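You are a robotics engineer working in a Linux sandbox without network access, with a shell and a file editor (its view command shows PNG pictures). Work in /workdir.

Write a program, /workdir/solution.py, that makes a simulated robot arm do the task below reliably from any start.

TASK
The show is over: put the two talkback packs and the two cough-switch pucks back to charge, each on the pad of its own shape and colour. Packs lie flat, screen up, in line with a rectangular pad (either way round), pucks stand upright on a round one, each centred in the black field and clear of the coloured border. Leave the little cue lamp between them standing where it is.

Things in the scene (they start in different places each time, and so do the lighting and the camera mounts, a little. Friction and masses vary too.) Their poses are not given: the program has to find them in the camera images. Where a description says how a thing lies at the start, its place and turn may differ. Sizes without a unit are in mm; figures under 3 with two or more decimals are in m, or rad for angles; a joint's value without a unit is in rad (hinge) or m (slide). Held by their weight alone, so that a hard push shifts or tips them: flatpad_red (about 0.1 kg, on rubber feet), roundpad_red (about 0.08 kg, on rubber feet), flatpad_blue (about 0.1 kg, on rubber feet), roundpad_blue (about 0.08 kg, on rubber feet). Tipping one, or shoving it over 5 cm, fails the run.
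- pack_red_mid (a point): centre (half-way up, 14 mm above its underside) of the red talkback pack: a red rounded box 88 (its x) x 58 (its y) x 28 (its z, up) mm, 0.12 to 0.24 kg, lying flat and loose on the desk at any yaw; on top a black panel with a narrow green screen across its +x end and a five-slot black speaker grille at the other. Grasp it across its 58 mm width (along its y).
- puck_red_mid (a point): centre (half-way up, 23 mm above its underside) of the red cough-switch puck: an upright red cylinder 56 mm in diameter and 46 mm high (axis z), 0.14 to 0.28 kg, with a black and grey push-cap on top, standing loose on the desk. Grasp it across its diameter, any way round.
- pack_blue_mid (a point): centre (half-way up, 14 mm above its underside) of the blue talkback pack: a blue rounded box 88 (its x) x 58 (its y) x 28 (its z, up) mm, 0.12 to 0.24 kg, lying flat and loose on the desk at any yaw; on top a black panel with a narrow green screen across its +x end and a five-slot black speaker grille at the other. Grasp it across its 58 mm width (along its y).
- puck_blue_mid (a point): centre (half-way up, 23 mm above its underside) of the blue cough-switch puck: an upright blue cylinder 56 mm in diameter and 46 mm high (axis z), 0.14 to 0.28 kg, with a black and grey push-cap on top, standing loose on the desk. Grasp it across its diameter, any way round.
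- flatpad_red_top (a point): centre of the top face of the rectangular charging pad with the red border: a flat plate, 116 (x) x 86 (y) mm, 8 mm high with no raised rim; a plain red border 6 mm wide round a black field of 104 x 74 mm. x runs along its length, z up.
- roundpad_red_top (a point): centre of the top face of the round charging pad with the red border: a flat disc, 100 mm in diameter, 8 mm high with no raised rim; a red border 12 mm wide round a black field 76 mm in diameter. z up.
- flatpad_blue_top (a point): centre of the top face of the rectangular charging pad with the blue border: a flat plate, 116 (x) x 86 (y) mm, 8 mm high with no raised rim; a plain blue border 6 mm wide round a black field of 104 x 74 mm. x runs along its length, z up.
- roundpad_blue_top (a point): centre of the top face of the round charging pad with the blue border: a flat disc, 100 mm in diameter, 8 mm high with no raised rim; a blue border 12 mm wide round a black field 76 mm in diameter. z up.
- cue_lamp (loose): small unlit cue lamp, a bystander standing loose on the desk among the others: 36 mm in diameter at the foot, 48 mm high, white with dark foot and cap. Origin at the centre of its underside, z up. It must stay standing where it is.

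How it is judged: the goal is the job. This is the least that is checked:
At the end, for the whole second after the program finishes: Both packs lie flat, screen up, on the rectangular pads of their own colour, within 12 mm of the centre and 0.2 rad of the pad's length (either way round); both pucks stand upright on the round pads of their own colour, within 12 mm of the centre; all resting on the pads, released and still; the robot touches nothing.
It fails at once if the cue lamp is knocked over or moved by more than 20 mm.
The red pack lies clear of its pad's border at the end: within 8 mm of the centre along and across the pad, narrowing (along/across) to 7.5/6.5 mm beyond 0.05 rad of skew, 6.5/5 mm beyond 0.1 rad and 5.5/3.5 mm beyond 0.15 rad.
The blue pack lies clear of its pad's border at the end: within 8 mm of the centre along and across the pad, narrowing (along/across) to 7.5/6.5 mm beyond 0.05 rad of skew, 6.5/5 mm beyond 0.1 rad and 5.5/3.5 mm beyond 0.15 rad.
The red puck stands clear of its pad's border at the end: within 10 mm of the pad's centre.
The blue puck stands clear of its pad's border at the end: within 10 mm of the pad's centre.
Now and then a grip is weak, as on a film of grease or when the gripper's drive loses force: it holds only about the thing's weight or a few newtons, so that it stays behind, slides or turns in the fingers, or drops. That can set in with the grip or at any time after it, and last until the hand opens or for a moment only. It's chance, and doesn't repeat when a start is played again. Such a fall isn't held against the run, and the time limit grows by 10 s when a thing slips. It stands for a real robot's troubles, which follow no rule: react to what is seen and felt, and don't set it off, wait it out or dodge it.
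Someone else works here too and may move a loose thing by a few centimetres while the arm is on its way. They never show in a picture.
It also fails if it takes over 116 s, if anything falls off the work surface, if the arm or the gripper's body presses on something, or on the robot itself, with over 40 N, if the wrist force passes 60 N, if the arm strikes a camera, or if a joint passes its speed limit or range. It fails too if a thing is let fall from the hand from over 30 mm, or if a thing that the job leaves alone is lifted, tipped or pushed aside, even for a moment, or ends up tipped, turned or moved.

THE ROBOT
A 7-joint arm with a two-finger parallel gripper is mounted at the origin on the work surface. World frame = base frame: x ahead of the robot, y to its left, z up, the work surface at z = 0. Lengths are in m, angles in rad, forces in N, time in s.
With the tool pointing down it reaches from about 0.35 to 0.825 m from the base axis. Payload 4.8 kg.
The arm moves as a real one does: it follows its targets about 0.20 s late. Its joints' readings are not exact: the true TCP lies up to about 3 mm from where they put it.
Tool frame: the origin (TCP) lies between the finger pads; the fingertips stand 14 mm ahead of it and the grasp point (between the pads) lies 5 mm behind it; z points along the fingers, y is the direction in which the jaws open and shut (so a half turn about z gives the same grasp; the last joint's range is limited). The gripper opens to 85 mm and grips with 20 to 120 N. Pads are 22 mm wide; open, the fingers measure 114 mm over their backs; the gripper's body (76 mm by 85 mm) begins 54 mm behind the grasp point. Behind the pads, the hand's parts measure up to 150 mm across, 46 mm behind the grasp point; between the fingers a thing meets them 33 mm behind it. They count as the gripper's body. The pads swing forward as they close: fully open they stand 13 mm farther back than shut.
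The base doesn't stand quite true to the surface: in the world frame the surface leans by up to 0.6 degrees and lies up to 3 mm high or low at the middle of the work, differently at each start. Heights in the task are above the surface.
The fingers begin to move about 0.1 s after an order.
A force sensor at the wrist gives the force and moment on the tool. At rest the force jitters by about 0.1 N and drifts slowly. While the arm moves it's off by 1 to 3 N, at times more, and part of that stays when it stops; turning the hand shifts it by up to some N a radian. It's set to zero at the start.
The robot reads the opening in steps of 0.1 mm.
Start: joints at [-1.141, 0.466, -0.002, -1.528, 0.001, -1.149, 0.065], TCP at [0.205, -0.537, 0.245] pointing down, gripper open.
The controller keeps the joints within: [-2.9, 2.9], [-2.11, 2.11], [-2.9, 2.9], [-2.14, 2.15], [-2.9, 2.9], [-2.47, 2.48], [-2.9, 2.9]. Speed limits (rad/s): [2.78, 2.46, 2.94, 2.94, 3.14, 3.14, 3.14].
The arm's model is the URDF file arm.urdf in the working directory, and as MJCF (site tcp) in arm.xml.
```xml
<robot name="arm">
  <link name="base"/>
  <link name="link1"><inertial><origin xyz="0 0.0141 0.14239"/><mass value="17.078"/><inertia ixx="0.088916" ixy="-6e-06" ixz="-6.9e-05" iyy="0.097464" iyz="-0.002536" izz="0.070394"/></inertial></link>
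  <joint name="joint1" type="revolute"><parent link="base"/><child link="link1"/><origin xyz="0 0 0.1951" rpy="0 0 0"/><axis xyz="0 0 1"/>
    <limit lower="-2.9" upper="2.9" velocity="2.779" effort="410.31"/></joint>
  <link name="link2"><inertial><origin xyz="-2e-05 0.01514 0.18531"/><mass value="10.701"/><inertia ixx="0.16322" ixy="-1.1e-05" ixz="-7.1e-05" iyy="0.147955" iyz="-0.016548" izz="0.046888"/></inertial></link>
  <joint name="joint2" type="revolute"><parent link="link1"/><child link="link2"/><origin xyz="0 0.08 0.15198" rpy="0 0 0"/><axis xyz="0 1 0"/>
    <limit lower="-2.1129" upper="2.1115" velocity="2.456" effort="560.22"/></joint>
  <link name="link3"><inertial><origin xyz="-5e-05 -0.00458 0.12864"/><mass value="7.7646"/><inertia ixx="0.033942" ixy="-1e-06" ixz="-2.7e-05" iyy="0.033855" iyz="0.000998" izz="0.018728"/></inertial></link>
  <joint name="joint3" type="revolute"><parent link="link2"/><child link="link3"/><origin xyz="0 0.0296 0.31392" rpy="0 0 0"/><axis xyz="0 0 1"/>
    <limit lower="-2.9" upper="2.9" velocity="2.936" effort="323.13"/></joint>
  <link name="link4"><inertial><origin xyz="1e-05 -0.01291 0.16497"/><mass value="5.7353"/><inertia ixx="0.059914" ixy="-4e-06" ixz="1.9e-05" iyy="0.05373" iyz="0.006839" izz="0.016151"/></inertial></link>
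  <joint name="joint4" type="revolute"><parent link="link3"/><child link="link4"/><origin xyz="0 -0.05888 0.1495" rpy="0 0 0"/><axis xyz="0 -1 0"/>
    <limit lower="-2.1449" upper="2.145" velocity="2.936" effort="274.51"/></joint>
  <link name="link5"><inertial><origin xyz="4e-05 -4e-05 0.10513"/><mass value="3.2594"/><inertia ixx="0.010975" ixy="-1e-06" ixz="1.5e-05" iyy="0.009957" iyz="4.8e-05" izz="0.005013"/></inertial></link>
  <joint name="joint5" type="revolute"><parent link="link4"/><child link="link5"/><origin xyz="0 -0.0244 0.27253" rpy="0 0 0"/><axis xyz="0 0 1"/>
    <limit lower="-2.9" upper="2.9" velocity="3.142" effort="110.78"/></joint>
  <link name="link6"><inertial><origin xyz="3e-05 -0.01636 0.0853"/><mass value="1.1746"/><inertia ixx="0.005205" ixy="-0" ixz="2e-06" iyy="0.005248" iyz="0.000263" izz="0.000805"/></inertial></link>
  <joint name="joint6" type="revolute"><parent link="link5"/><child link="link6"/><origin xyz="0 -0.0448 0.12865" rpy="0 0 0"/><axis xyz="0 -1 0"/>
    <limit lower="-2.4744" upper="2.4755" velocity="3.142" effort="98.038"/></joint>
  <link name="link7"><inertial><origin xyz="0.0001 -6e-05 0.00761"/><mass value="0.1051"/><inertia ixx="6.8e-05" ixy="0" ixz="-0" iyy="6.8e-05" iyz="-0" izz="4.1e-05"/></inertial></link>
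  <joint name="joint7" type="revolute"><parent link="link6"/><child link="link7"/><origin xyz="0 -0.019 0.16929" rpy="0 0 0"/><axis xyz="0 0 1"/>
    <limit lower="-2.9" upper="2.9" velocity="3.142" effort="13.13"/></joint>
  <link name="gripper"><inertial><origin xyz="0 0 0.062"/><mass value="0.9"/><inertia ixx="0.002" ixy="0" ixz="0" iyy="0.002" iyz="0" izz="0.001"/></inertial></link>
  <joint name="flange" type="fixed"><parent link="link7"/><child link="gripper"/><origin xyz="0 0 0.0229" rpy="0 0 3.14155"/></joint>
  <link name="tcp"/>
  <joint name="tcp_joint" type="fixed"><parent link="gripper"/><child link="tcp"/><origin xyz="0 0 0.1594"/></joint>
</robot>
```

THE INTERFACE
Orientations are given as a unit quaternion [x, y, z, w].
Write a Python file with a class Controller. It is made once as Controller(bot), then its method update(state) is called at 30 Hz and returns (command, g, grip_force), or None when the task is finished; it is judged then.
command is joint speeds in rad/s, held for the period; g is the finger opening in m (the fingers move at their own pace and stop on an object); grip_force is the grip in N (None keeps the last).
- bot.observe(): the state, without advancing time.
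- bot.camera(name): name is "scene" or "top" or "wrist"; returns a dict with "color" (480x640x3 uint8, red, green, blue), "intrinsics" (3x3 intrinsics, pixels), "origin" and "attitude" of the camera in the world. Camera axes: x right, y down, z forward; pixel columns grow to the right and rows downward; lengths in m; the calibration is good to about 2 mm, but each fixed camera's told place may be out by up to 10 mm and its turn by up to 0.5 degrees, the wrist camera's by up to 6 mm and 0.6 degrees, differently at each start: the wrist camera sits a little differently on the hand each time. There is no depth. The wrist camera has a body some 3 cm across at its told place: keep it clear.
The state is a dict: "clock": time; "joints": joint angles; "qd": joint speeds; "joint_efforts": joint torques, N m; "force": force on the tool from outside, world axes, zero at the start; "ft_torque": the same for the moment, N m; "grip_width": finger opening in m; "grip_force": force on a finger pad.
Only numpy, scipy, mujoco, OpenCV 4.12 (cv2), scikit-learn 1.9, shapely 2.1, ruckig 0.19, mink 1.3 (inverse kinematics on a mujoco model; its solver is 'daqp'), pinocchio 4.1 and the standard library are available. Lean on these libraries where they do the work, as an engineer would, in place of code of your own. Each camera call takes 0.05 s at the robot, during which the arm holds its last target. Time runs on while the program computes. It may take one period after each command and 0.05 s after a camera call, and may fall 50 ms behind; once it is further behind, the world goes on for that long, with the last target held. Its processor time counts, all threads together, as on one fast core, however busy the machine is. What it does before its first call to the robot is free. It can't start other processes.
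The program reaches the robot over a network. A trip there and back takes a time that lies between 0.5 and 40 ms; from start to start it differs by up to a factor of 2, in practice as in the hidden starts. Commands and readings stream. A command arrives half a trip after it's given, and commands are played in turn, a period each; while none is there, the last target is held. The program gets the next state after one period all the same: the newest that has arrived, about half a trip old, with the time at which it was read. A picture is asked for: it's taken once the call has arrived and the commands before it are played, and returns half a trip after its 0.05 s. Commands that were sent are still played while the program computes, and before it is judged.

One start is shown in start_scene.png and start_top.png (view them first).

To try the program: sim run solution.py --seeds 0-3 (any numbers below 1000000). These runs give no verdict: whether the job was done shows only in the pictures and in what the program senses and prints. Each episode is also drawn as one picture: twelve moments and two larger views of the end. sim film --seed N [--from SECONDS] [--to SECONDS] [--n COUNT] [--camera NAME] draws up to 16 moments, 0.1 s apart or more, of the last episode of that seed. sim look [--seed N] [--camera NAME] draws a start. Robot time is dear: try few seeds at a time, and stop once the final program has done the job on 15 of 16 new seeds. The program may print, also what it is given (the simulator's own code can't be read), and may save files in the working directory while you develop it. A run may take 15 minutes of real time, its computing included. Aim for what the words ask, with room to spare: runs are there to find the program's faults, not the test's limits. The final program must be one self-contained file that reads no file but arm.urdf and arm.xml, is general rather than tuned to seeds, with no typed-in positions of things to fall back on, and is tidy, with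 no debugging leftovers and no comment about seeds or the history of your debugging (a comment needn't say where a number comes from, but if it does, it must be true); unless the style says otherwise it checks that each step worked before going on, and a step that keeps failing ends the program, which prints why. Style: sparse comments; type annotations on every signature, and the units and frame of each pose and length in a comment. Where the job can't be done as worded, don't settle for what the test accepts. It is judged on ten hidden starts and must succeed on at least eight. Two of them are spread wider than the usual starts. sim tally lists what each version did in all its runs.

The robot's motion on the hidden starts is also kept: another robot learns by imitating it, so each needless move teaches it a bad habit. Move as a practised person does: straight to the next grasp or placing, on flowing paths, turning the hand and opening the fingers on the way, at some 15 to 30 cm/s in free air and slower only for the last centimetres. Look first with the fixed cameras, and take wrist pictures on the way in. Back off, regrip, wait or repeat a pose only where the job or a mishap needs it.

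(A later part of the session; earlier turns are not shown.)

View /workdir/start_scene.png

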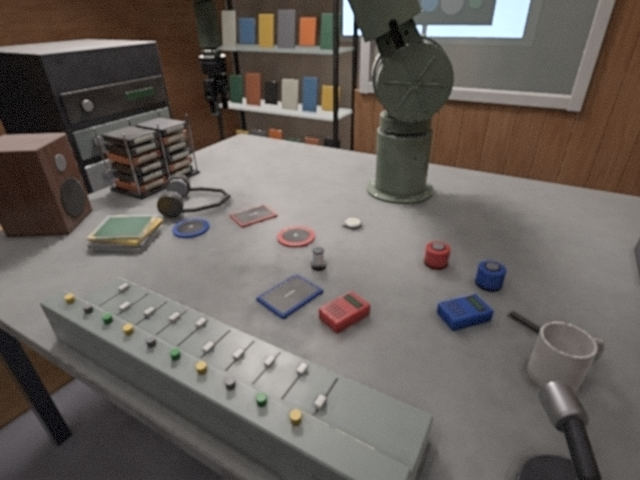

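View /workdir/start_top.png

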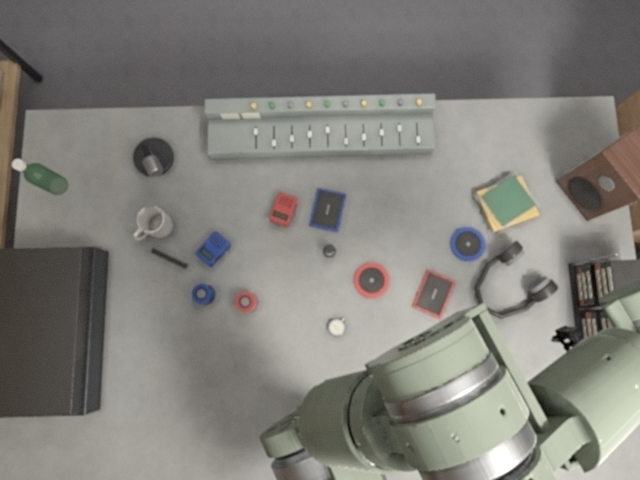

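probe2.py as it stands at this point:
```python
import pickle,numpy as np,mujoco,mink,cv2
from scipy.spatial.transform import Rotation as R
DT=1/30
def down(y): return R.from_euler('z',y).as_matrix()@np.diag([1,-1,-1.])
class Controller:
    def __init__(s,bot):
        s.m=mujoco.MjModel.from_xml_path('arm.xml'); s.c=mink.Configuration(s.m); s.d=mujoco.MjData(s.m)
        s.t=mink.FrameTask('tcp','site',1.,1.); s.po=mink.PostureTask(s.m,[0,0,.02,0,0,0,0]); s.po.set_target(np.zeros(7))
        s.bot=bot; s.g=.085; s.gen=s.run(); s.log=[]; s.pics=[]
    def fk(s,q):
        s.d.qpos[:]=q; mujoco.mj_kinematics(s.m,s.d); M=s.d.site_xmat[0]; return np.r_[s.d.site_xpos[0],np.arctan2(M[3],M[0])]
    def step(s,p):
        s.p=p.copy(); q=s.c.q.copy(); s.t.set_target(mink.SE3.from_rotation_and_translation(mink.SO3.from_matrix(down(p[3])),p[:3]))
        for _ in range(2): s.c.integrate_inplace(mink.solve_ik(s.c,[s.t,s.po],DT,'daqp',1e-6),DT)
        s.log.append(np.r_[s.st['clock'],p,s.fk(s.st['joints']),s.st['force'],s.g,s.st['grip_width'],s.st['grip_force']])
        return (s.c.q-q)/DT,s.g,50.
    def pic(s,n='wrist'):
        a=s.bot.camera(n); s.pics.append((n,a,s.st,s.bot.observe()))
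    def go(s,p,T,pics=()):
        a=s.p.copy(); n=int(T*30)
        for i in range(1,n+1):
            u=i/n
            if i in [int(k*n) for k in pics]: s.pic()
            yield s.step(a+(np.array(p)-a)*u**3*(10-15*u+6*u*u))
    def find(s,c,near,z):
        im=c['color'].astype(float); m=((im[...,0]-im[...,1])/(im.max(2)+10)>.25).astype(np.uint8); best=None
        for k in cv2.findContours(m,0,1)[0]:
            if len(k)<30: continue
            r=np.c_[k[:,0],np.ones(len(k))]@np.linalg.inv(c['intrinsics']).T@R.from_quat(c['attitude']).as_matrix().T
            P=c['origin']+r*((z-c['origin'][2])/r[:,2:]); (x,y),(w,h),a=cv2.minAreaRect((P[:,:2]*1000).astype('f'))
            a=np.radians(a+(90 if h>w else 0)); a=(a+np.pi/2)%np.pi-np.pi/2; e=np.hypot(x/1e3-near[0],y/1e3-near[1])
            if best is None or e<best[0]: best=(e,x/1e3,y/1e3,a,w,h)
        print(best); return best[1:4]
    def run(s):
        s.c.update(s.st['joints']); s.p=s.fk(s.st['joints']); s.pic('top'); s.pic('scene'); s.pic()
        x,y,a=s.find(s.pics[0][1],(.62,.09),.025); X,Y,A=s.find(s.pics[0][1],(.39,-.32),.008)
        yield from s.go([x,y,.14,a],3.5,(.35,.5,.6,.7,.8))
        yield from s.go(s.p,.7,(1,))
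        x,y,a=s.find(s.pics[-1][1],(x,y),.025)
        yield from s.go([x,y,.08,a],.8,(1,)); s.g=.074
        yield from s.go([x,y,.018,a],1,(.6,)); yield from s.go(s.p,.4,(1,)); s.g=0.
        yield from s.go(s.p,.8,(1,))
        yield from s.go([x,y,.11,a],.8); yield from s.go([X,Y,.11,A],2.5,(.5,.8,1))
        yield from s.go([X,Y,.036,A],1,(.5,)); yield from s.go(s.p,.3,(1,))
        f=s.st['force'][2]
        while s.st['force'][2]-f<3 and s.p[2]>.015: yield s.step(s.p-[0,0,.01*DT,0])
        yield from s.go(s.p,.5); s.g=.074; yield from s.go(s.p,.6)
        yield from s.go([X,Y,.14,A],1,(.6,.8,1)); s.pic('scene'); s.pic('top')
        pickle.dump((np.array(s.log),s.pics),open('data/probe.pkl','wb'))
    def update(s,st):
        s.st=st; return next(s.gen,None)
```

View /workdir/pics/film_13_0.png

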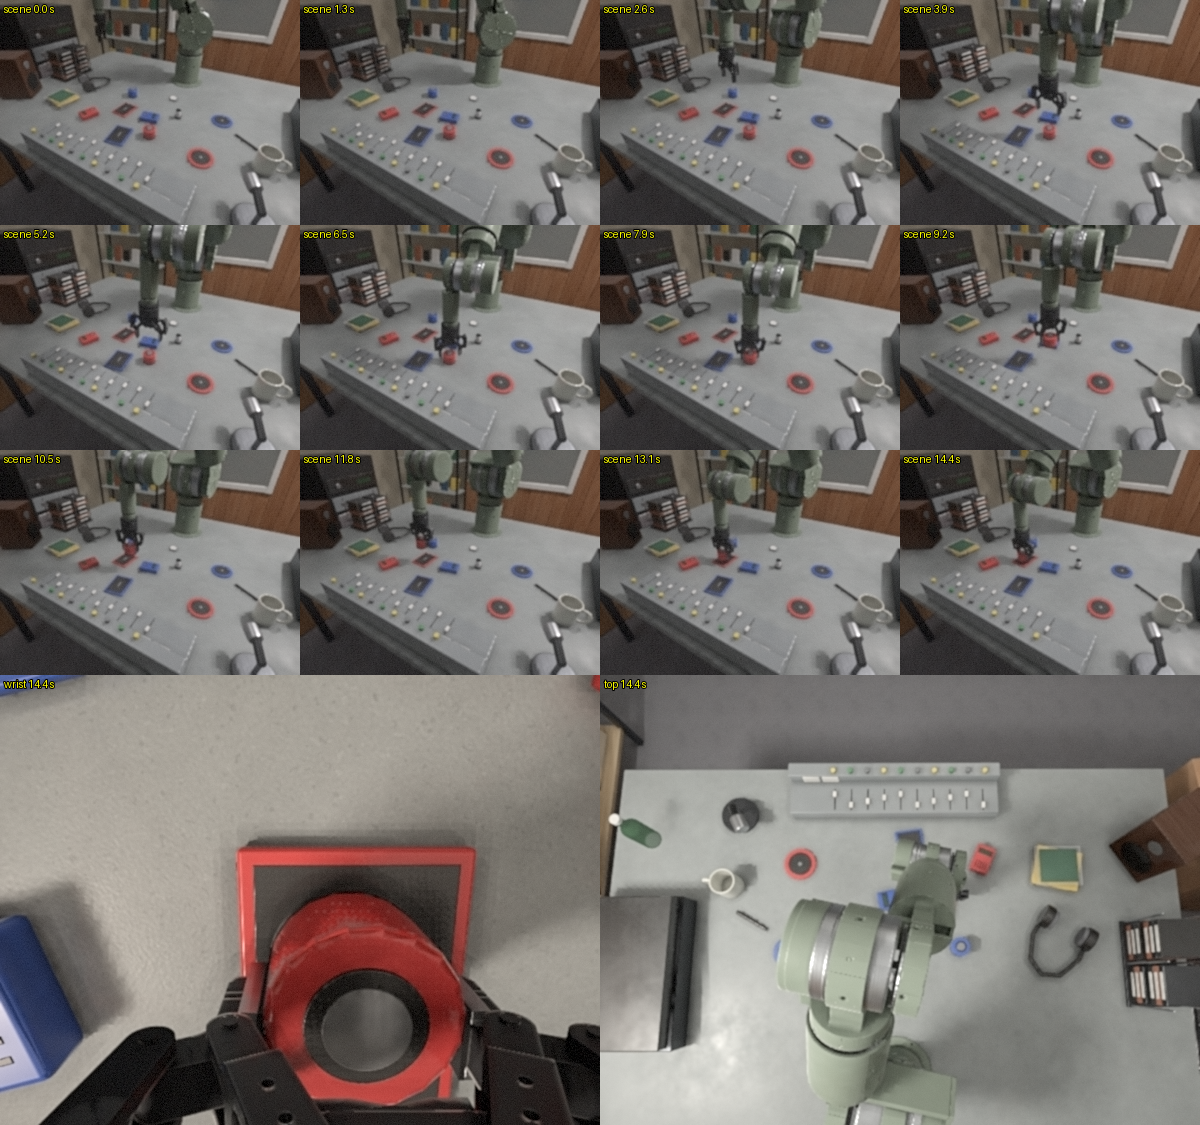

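```bash
cd /workdir; python - <<'E'
s=open('probe2.py').read()
s=s.replace("(.62,.09)","(.68,-.23)").replace("s.g,50.","s.g,s.F").replace("s.g=.085;","s.g=.085; s.F=50.;")
s=s.replace("        f=s.st['force'][2]\n","        f=s.st['force'][2]; s.F=20.\n").replace(".01*DT",".005*DT").replace("<3 and","<1.5 and")
s=s.replace("        yield from s.go(s.p,.5); s.g","        pickle.dump((np.array(s.log),s.pics),open('data/probe.pkl','wb'))\n        yield from s.go(s.p,.5); s.g")
open('probe2.py','w').write(s)
E
sim run probe2.py --seeds 0; python -c "
import pickle,numpy as np,cv2
L,P=pickle.load(open('data/probe.pkl','rb'))
im=[p[1]['color'] for p in P[3:]];print(len(im))
im=[im[min(i,len(im)-1)] for i in (0,1,3,5,6,7,9,11,12,13,15,17)]
cv2.imwrite('m.png',np.vstack([np.hstack(im[i:i+3]) for i in (0,3,6,9)])[...,::-1])
np.set_printoptions(suppress=True,precision=1,linewidth=200)
L[:,[0,1,2,3,4,5,6,7,8,12,13]]*=1000
for i,r in enumerate(L):
  if i%9==0 or 188<i<212 and i%2 or len(L)-72<i<len(L)-35: print(i,r)
"
```

View /workdir/m.png

```text
seed 0: ran (18.27 s)
  peaks (forces smoothed over 0.04 s; joint_speed as a share of its limit): {'wrist_N': 31.81, 'joint_speed': 0.16}
  printed:
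    (np.float64(0.056069847799069455), 0.6503414916992187, -0.2775836181640625, np.float64(-0.4104901962029439), 62.568058013916016, 96.89849853515625)
    (np.float64(0.21408028061929918), 0.5188425903320313, -0.1490323028564453, np.float64(-0.08193441462321438), 84.1981430053711, 114.231689453125)
    (np.float64(0.009069955970146055), 0.64135693359375, -0.2788253173828125, np.float64(-0.39538674387083184), 59.49989318847656, 91.68505859375)
seed 0 drawn, picture: /workdir/pics/film_14_0.png
1 run
20
0 [    0.    204.5  -536.9   244.6 -1206.9   204.5  -536.9   244.6 -1206.9     0.      0.      0.     85.     85.4     0. ]
9 [  466.7   207.8  -535.    243.8 -1200.9   204.5  -537.    245.2 -1206.9    -0.1    -0.     -0.1    85.     85.      0. ]
18 [  766.7   224.3  -525.4   240.  -1171.6   209.7  -537.    246.1 -1200.3    -0.9    -0.4     0.5    85.     85.      0. ]
27 [ 1066.7   258.8  -505.3   231.9 -1109.8   231.5  -522.2   239.2 -1160.1    -0.9     0.6    -0.     85.     85.      0. ]
36 [ 1425.    311.   -475.    219.6 -1016.6   279.9  -494.4   230.4 -1074.1    -0.9     0.1    -1.     85.     85.      0. ]
45 [1725.   376.2 -437.   204.3 -900.2  325.8 -468.2  220.4 -992.8   -2.     0.5   -0.2   85.    85.     0. ]
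54 [2091.7  447.3 -395.7  187.6 -773.2  399.3 -417.   196.8 -851.3   -2.8    0.5   -0.2   85.    85.     0. ]
63 [2450.   516.1 -355.7  171.5 -650.3  471.7 -376.5  181.4 -723.5   -4.1    0.6   -0.2   85.    85.     0. ]
72 [2750.   574.8 -321.5  157.7 -545.4  529.  -347.8  168.8 -629.6   -4.9    0.    -0.7   85.    85.     0. ]
81 [3116.7  617.5 -296.7  147.7 -469.1  585.  -316.   155.8 -527.4   -5.9   -1.    -0.3   85.    85.     0. ]
90 [3475.   641.8 -282.6  142.  -425.8  624.6 -292.5  145.  -455.9   -6.8   -1.1   -0.5   85.    85.     0. ]
99 [3775.   649.9 -277.8  140.1 -411.3  644.8 -281.9  142.9 -421.9   -6.7   -1.5    0.1   85.    85.     0. ]
108 [4075.   650.3 -277.6  140.  -410.5  650.2 -278.3  140.8 -411.3   -6.9   -1.4    0.1   85.    85.     0. ]
117 [4375.   650.3 -277.6  140.  -410.5  650.8 -278.   141.3 -410.3   -6.9   -1.4   -0.1   85.    85.     0. ]
126 [4733.3  650.3 -277.6  140.  -410.5  651.  -277.8  141.2 -410.    -6.9   -1.5   -0.    85.    85.     0. ]
135 [5033.3  647.2 -278.   119.2 -405.3  650.6 -277.7  139.7 -408.9   -6.9   -1.5    0.    85.    85.     0. ]
144 [5333.3  641.9 -278.7   83.9 -396.4  648.8 -277.   112.5 -399.2   -7.    -1.6   -0.3   85.    85.     0. ]
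153 [5691.7  641.4 -278.8   78.8 -395.4  641.5 -277.7   80.1 -394.    -7.1   -1.5    0.1   74.    85.     0. ]
162 [5991.7  641.4 -278.8   56.7 -395.4  643.3 -279.4   78.5 -394.7   -6.8   -1.2    0.4   74.    74.     0. ]
171 [6350.   641.4 -278.8   25.6 -395.4  640.8 -278.6   43.8 -394.8   -7.4   -1.6    0.1   74.    74.     0. ]
180 [6650.   641.4 -278.8   18.  -395.4  641.6 -278.9   23.1 -394.9   -6.8   -1.6   -0.3   74.    74.     0. ]
189 [6950.   641.4 -278.8   18.  -395.4  642.  -279.5   19.3 -395.2   -7.1   -1.4    0.3   74.    74.     0. ]
191 [7016.7  641.4 -278.8   18.  -395.4  641.9 -279.7   19.3 -395.4   -7.2   -1.5    0.1   74.    74.     0. ]
193 [7141.7  641.4 -278.8   18.  -395.4  642.  -279.7   19.3 -395.4   -7.1   -1.5    0.1    0.    74.     0. ]
195 [7208.3  641.4 -278.8   18.  -395.4  642.  -279.7   19.3 -395.3   -7.2   -1.5    0.     0.    74.     0. ]
197 [7275.   641.4 -278.8   18.  -395.4  642.  -279.7   19.3 -395.3   -7.1   -1.4   -0.2    0.    67.1    0. ]
198 [7308.3  641.4 -278.8   18.  -395.4  642.  -279.7   19.3 -395.3   -7.    -1.4   -0.1    0.    62.4    0. ]
199 [7341.7  641.4 -278.8   18.  -395.4  642.  -279.7   19.3 -395.4   -9.4   -2.4   30.7    0.    57.5   18.8]
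201 [7408.3  641.4 -278.8   18.  -395.4  642.2 -279.8   19.6 -395.5   -6.    -1.8   34.5    0.    57.    56.3]
203 [7475.   641.4 -278.8   18.  -395.4  642.2 -279.8   19.6 -395.5   -5.8   -2.2   31.8    0.    57.    56. ]
205 [7541.7  641.4 -278.8   18.  -395.4  642.2 -279.8   19.6 -395.5   -5.7   -1.9   31.9    0.    57.    56. ]
207 [7608.3  641.4 -278.8   18.  -395.4  642.2 -279.8   19.6 -395.5   -5.8   -2.1   31.8    0.    57.    56. ]
209 [7675.   641.4 -278.8   18.  -395.4  642.2 -279.8   19.6 -395.4   -5.8   -2.2   31.8    0.    57.    56. ]
211 [7741.7  641.4 -278.8   18.  -395.4  642.2 -279.8   19.6 -395.5   -5.8   -2.1   31.8    0.    57.    56. ]
216 [7966.7  641.4 -278.8   18.1 -395.4  642.2 -279.8   19.6 -395.4   -5.8   -2.1   31.7    0.    57.    56. ]
225 [8266.7  641.4 -278.8   49.9 -395.4  642.2 -279.7   19.6 -395.5   -5.6   -2.8    6.6    0.    57.    53.2]
234 [8566.7  641.4 -278.8  104.1 -395.4  635.4 -277.1   56.7 -395.5   -7.    -1.6   -2.7    0.    57.    53.5]
243 [8866.7  641.2 -278.6  110.  -394.9  643.6 -280.2  111.  -395.6   -7.    -1.6   -0.9    0.    57.    53.5]
252 [9166.7  636.5 -273.7  110.  -383.   641.9 -279.2  111.8 -394.8   -7.1   -1.6   -1.7    0.    57.    53.5]
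261 [9466.7  622.4 -258.8  110.  -347.   632.  -273.9  106.2 -381.6   -7.1   -2.2   -1.9    0.    57.    53.5]
270 [9766.7  599.6 -234.6  110.  -288.6  618.8 -254.6  112.2 -336.2   -7.4   -1.7   -1.4    0.    57.    53.5]
279 [10125.    572.5  -205.8   110.   -219.1   590.3  -224.5   112.6  -265.2    -8.2    -1.7    -2.2     0.     57.     53.5]
288 [10425.    547.   -178.9   110.   -154.    567.8  -200.4   111.4  -206.     -8.1    -2.6    -1.7     0.     57.     53.5]
297 [10725.    528.7  -159.5   110.   -107.2   544.   -174.9   112.5  -144.7    -8.4    -3.3    -1.5     0.     57.     53.5]
306 [11083.3   520.1  -150.4   110.    -85.2   526.6  -156.9   110.7  -101.4    -8.8    -3.7    -2.      0.     57.     53.5]
315 [11441.7   518.8  -149.    110.    -81.9   519.8  -149.8   110.7   -84.5    -9.     -3.6    -1.9     0.     57.     53.5]
324 [11741.7   518.8  -149.     94.5   -81.9   520.2  -149.6   110.4   -83.3    -8.9    -3.9    -1.6     0.     57.     53.5]
333 [12100.    518.8  -149.     55.4   -81.9   519.3  -149.3    82.5   -83.     -9.3    -3.5    -2.      0.     57.     53.5]
342 [12400.    518.8  -149.     36.2   -81.9   518.6  -148.7    48.6   -82.4    -9.5    -3.2    -2.2     0.     57.     53.5]
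351 [12700.    518.8  -149.     36.    -81.9   519.1  -148.7    36.5   -82.3    -8.9    -3.6    -1.6     0.     57.     53.5]
360 [13066.7   518.8  -149.     34.8   -81.9   519.9  -149.2    36.6   -81.2    -8.9    -3.4    -1.5     0.     57.     53.5]
369 [13366.7   518.8  -149.     33.3   -81.9   520.8  -149.4    36.6   -81.2    -9.2    -3.5    -1.7     0.     57.     53.3]
378 [13666.7   518.8  -149.     31.8   -81.9   519.2  -149.     33.6   -81.1    -8.9    -3.5    -1.6     0.     57.     53.3]
387 [13966.7   518.8  -149.     30.3   -81.9   519.3  -149.     31.9   -81.2    -9.2    -3.5    -1.4     0.     57.     53.3]
396 [14266.7   518.8  -149.     28.8   -81.9   519.5  -149.1    30.6   -81.2    -9.2    -3.7    -1.5     0.     57.     53.3]
397 [14300.    518.8  -149.     28.7   -81.9   519.5  -149.1    30.4   -81.1    -9.     -3.4    -1.5     0.     57.     53.3]
398 [14333.3   518.8  -149.     28.5   -81.9   519.5  -149.1    30.2   -81.2    -9.1    -3.5    -1.5     0.     57.     53.3]
399 [14366.7   518.8  -149.     28.3   -81.9   519.5  -149.1    30.    -81.1    -9.2    -3.5    -1.5     0.     57.     53.3]
400 [14400.    518.8  -149.     28.2   -81.9   519.6  -149.1    29.8   -81.2    -8.9    -3.6    -1.6     0.     57.     53.3]
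401 [14433.3   518.8  -149.     28.    -81.9   519.6  -149.1    29.7   -81.2    -9.     -3.6    -1.8     0.     57.     53.3]
402 [14466.7   518.8  -149.     27.8   -81.9   519.6  -149.1    29.5   -81.2    -9.     -3.6    -1.5     0.     57.     53.3]
403 [14500.    518.8  -149.     27.7   -81.9   519.6  -149.1    29.4   -81.2    -9.     -3.4    -1.5     0.     57.     53.3]
404 [14533.3   518.8  -149.     27.5   -81.9   519.6  -149.1    29.2   -81.1    -9.2    -3.5    -0.1     0.     57.     53.3]
405 [14566.7   518.8  -149.     27.5   -81.9   519.6  -149.1    29.1   -81.2   -10.     -4.4     4.5     0.     57.     54. ]
406 [14600.    518.8  -149.     27.5   -81.9   519.6  -149.2    29.    -81.2   -10.4    -4.9     5.7     0.     57.     54.3]
407 [14633.3   518.8  -149.     27.5   -81.9   519.7  -149.2    28.9   -81.2   -10.4    -5.1     5.8     0.     57.     54.5]
408 [14666.7   518.8  -149.     27.5   -81.9   519.7  -149.2    28.8   -81.2   -10.4    -4.8     6.      0.     57.     54.7]
409 [14700.    518.8  -149.     27.5   -81.9   519.8  -149.2    28.7   -81.1   -10.2    -4.6     6.      0.     57.     54.9]
410 [14733.3   518.8  -149.     27.5   -81.9   519.8  -149.2    28.6   -81.2   -10.     -4.4     6.      0.     57.     55.1]
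411 [14766.7   518.8  -149.     27.5   -81.9   519.8  -149.2    28.5   -81.2    -9.8    -4.3     6.      0.     57.     55.3]
412 [14800.    518.8  -149.     27.5   -81.9   519.8  -149.2    28.4   -81.1    -9.9    -4.3     6.      0.     57.     55.5]
413 [14833.3   518.8  -149.     27.5   -81.9   519.9  -149.2    28.4   -81.1    -9.9    -4.2     6.      0.     57.     55.6]
414 [14866.7   518.8  -149.     27.5   -81.9   519.9  -149.2    28.3   -81.2    -9.8    -4.1     5.9     0.     57.     55.6]
415 [14900.    518.8  -149.     27.5   -81.9   519.9  -149.2    28.3   -81.1    -9.8    -4.2     5.9     0.     57.     55.7]
416 [14933.3   518.8  -149.     27.5   -81.9   519.9  -149.2    28.3   -81.2    -9.8    -4.2     5.6     0.     57.     55.7]
417 [14966.7   518.8  -149.     27.5   -81.9   519.9  -149.2    28.3   -81.1    -9.9    -4.2     6.      0.     57.     55.7]
418 [15000.    518.8  -149.     27.5   -81.9   519.9  -149.2    28.3   -81.2    -9.9    -4.1     5.9     0.     57.     55.7]
419 [15033.3   518.8  -149.     27.5   -81.9   519.9  -149.2    28.3   -81.2    -9.8    -4.2     6.      0.     57.     55.7]
420 [15066.7   518.8  -149.     27.5   -81.9   519.9  -149.2    28.3   -81.2    -9.9    -4.1     5.9    74.     57.     55.7]
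421 [15100.    518.8  -149.     27.5   -81.9   519.9  -149.2    28.3   -81.2    -9.8    -4.1     6.     74.     57.     55.7]
422 [15133.3   518.8  -149.     27.5   -81.9   519.9  -149.2    28.3   -81.2    -9.8    -4.1     6.     74.     57.     55.7]
423 [15166.7   518.8  -149.     27.5   -81.9   519.9  -149.2    28.3   -81.2    -9.9    -4.1     6.     74.     57.     55.7]
424 [15200.    518.8  -149.     27.5   -81.9   519.8  -149.2    28.3   -81.1    -9.4    -3.5    -0.1    74.     59.4     0. ]
425 [15233.3   518.8  -149.     27.5   -81.9   519.9  -149.2    28.3   -81.1    -8.9    -3.8     0.2    74.     63.9     0. ]
426 [15266.7   518.8  -149.     27.5   -81.9   519.9  -149.2    28.3   -81.1    -8.9    -3.6     0.1    74.     68.6     0. ]
427 [15300.    518.8  -149.     27.5   -81.9   519.9  -149.2    28.3   -81.2    -9.     -3.5     0.1    74.     72.9     0. ]
428 [15333.3   518.8  -149.     27.5   -81.9   519.8  -149.2    28.3   -81.2    -9.     -3.5     0.1    74.     73.9     0. ]
429 [15366.7   518.8  -149.     27.5   -81.9   519.8  -149.2    28.3   -81.2    -9.1    -3.5    -0.     74.     74.      0. ]
430 [15400.    518.8  -149.     27.5   -81.9   519.9  -149.2    28.3   -81.1    -9.1    -3.5     0.     74.     74.      0. ]
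431 [15433.3   518.8  -149.     27.5   -81.9   519.8  -149.2    28.3   -81.2    -9.1    -3.5     0.1    74.     74.      0. ]
432 [15466.7   518.8  -149.     27.5   -81.9   519.9  -149.2    28.3   -81.1    -9.     -3.6     0.1    74.     74.      0. ]
441 [15766.7   518.8  -149.     29.7   -81.9   519.7  -149.1    28.    -81.1    -9.     -3.6     0.2    74.     74.      0. ]
450 [16066.7   518.8  -149.     69.9   -81.9   516.8  -148.5    30.6   -81.2    -8.8    -3.8    -0.7    74.     74.      0. ]
459 [16425.    518.8  -149.    126.3   -81.9   516.4  -148.5    91.    -81.2    -9.4    -4.4     0.6    74.     74.      0. ]
```

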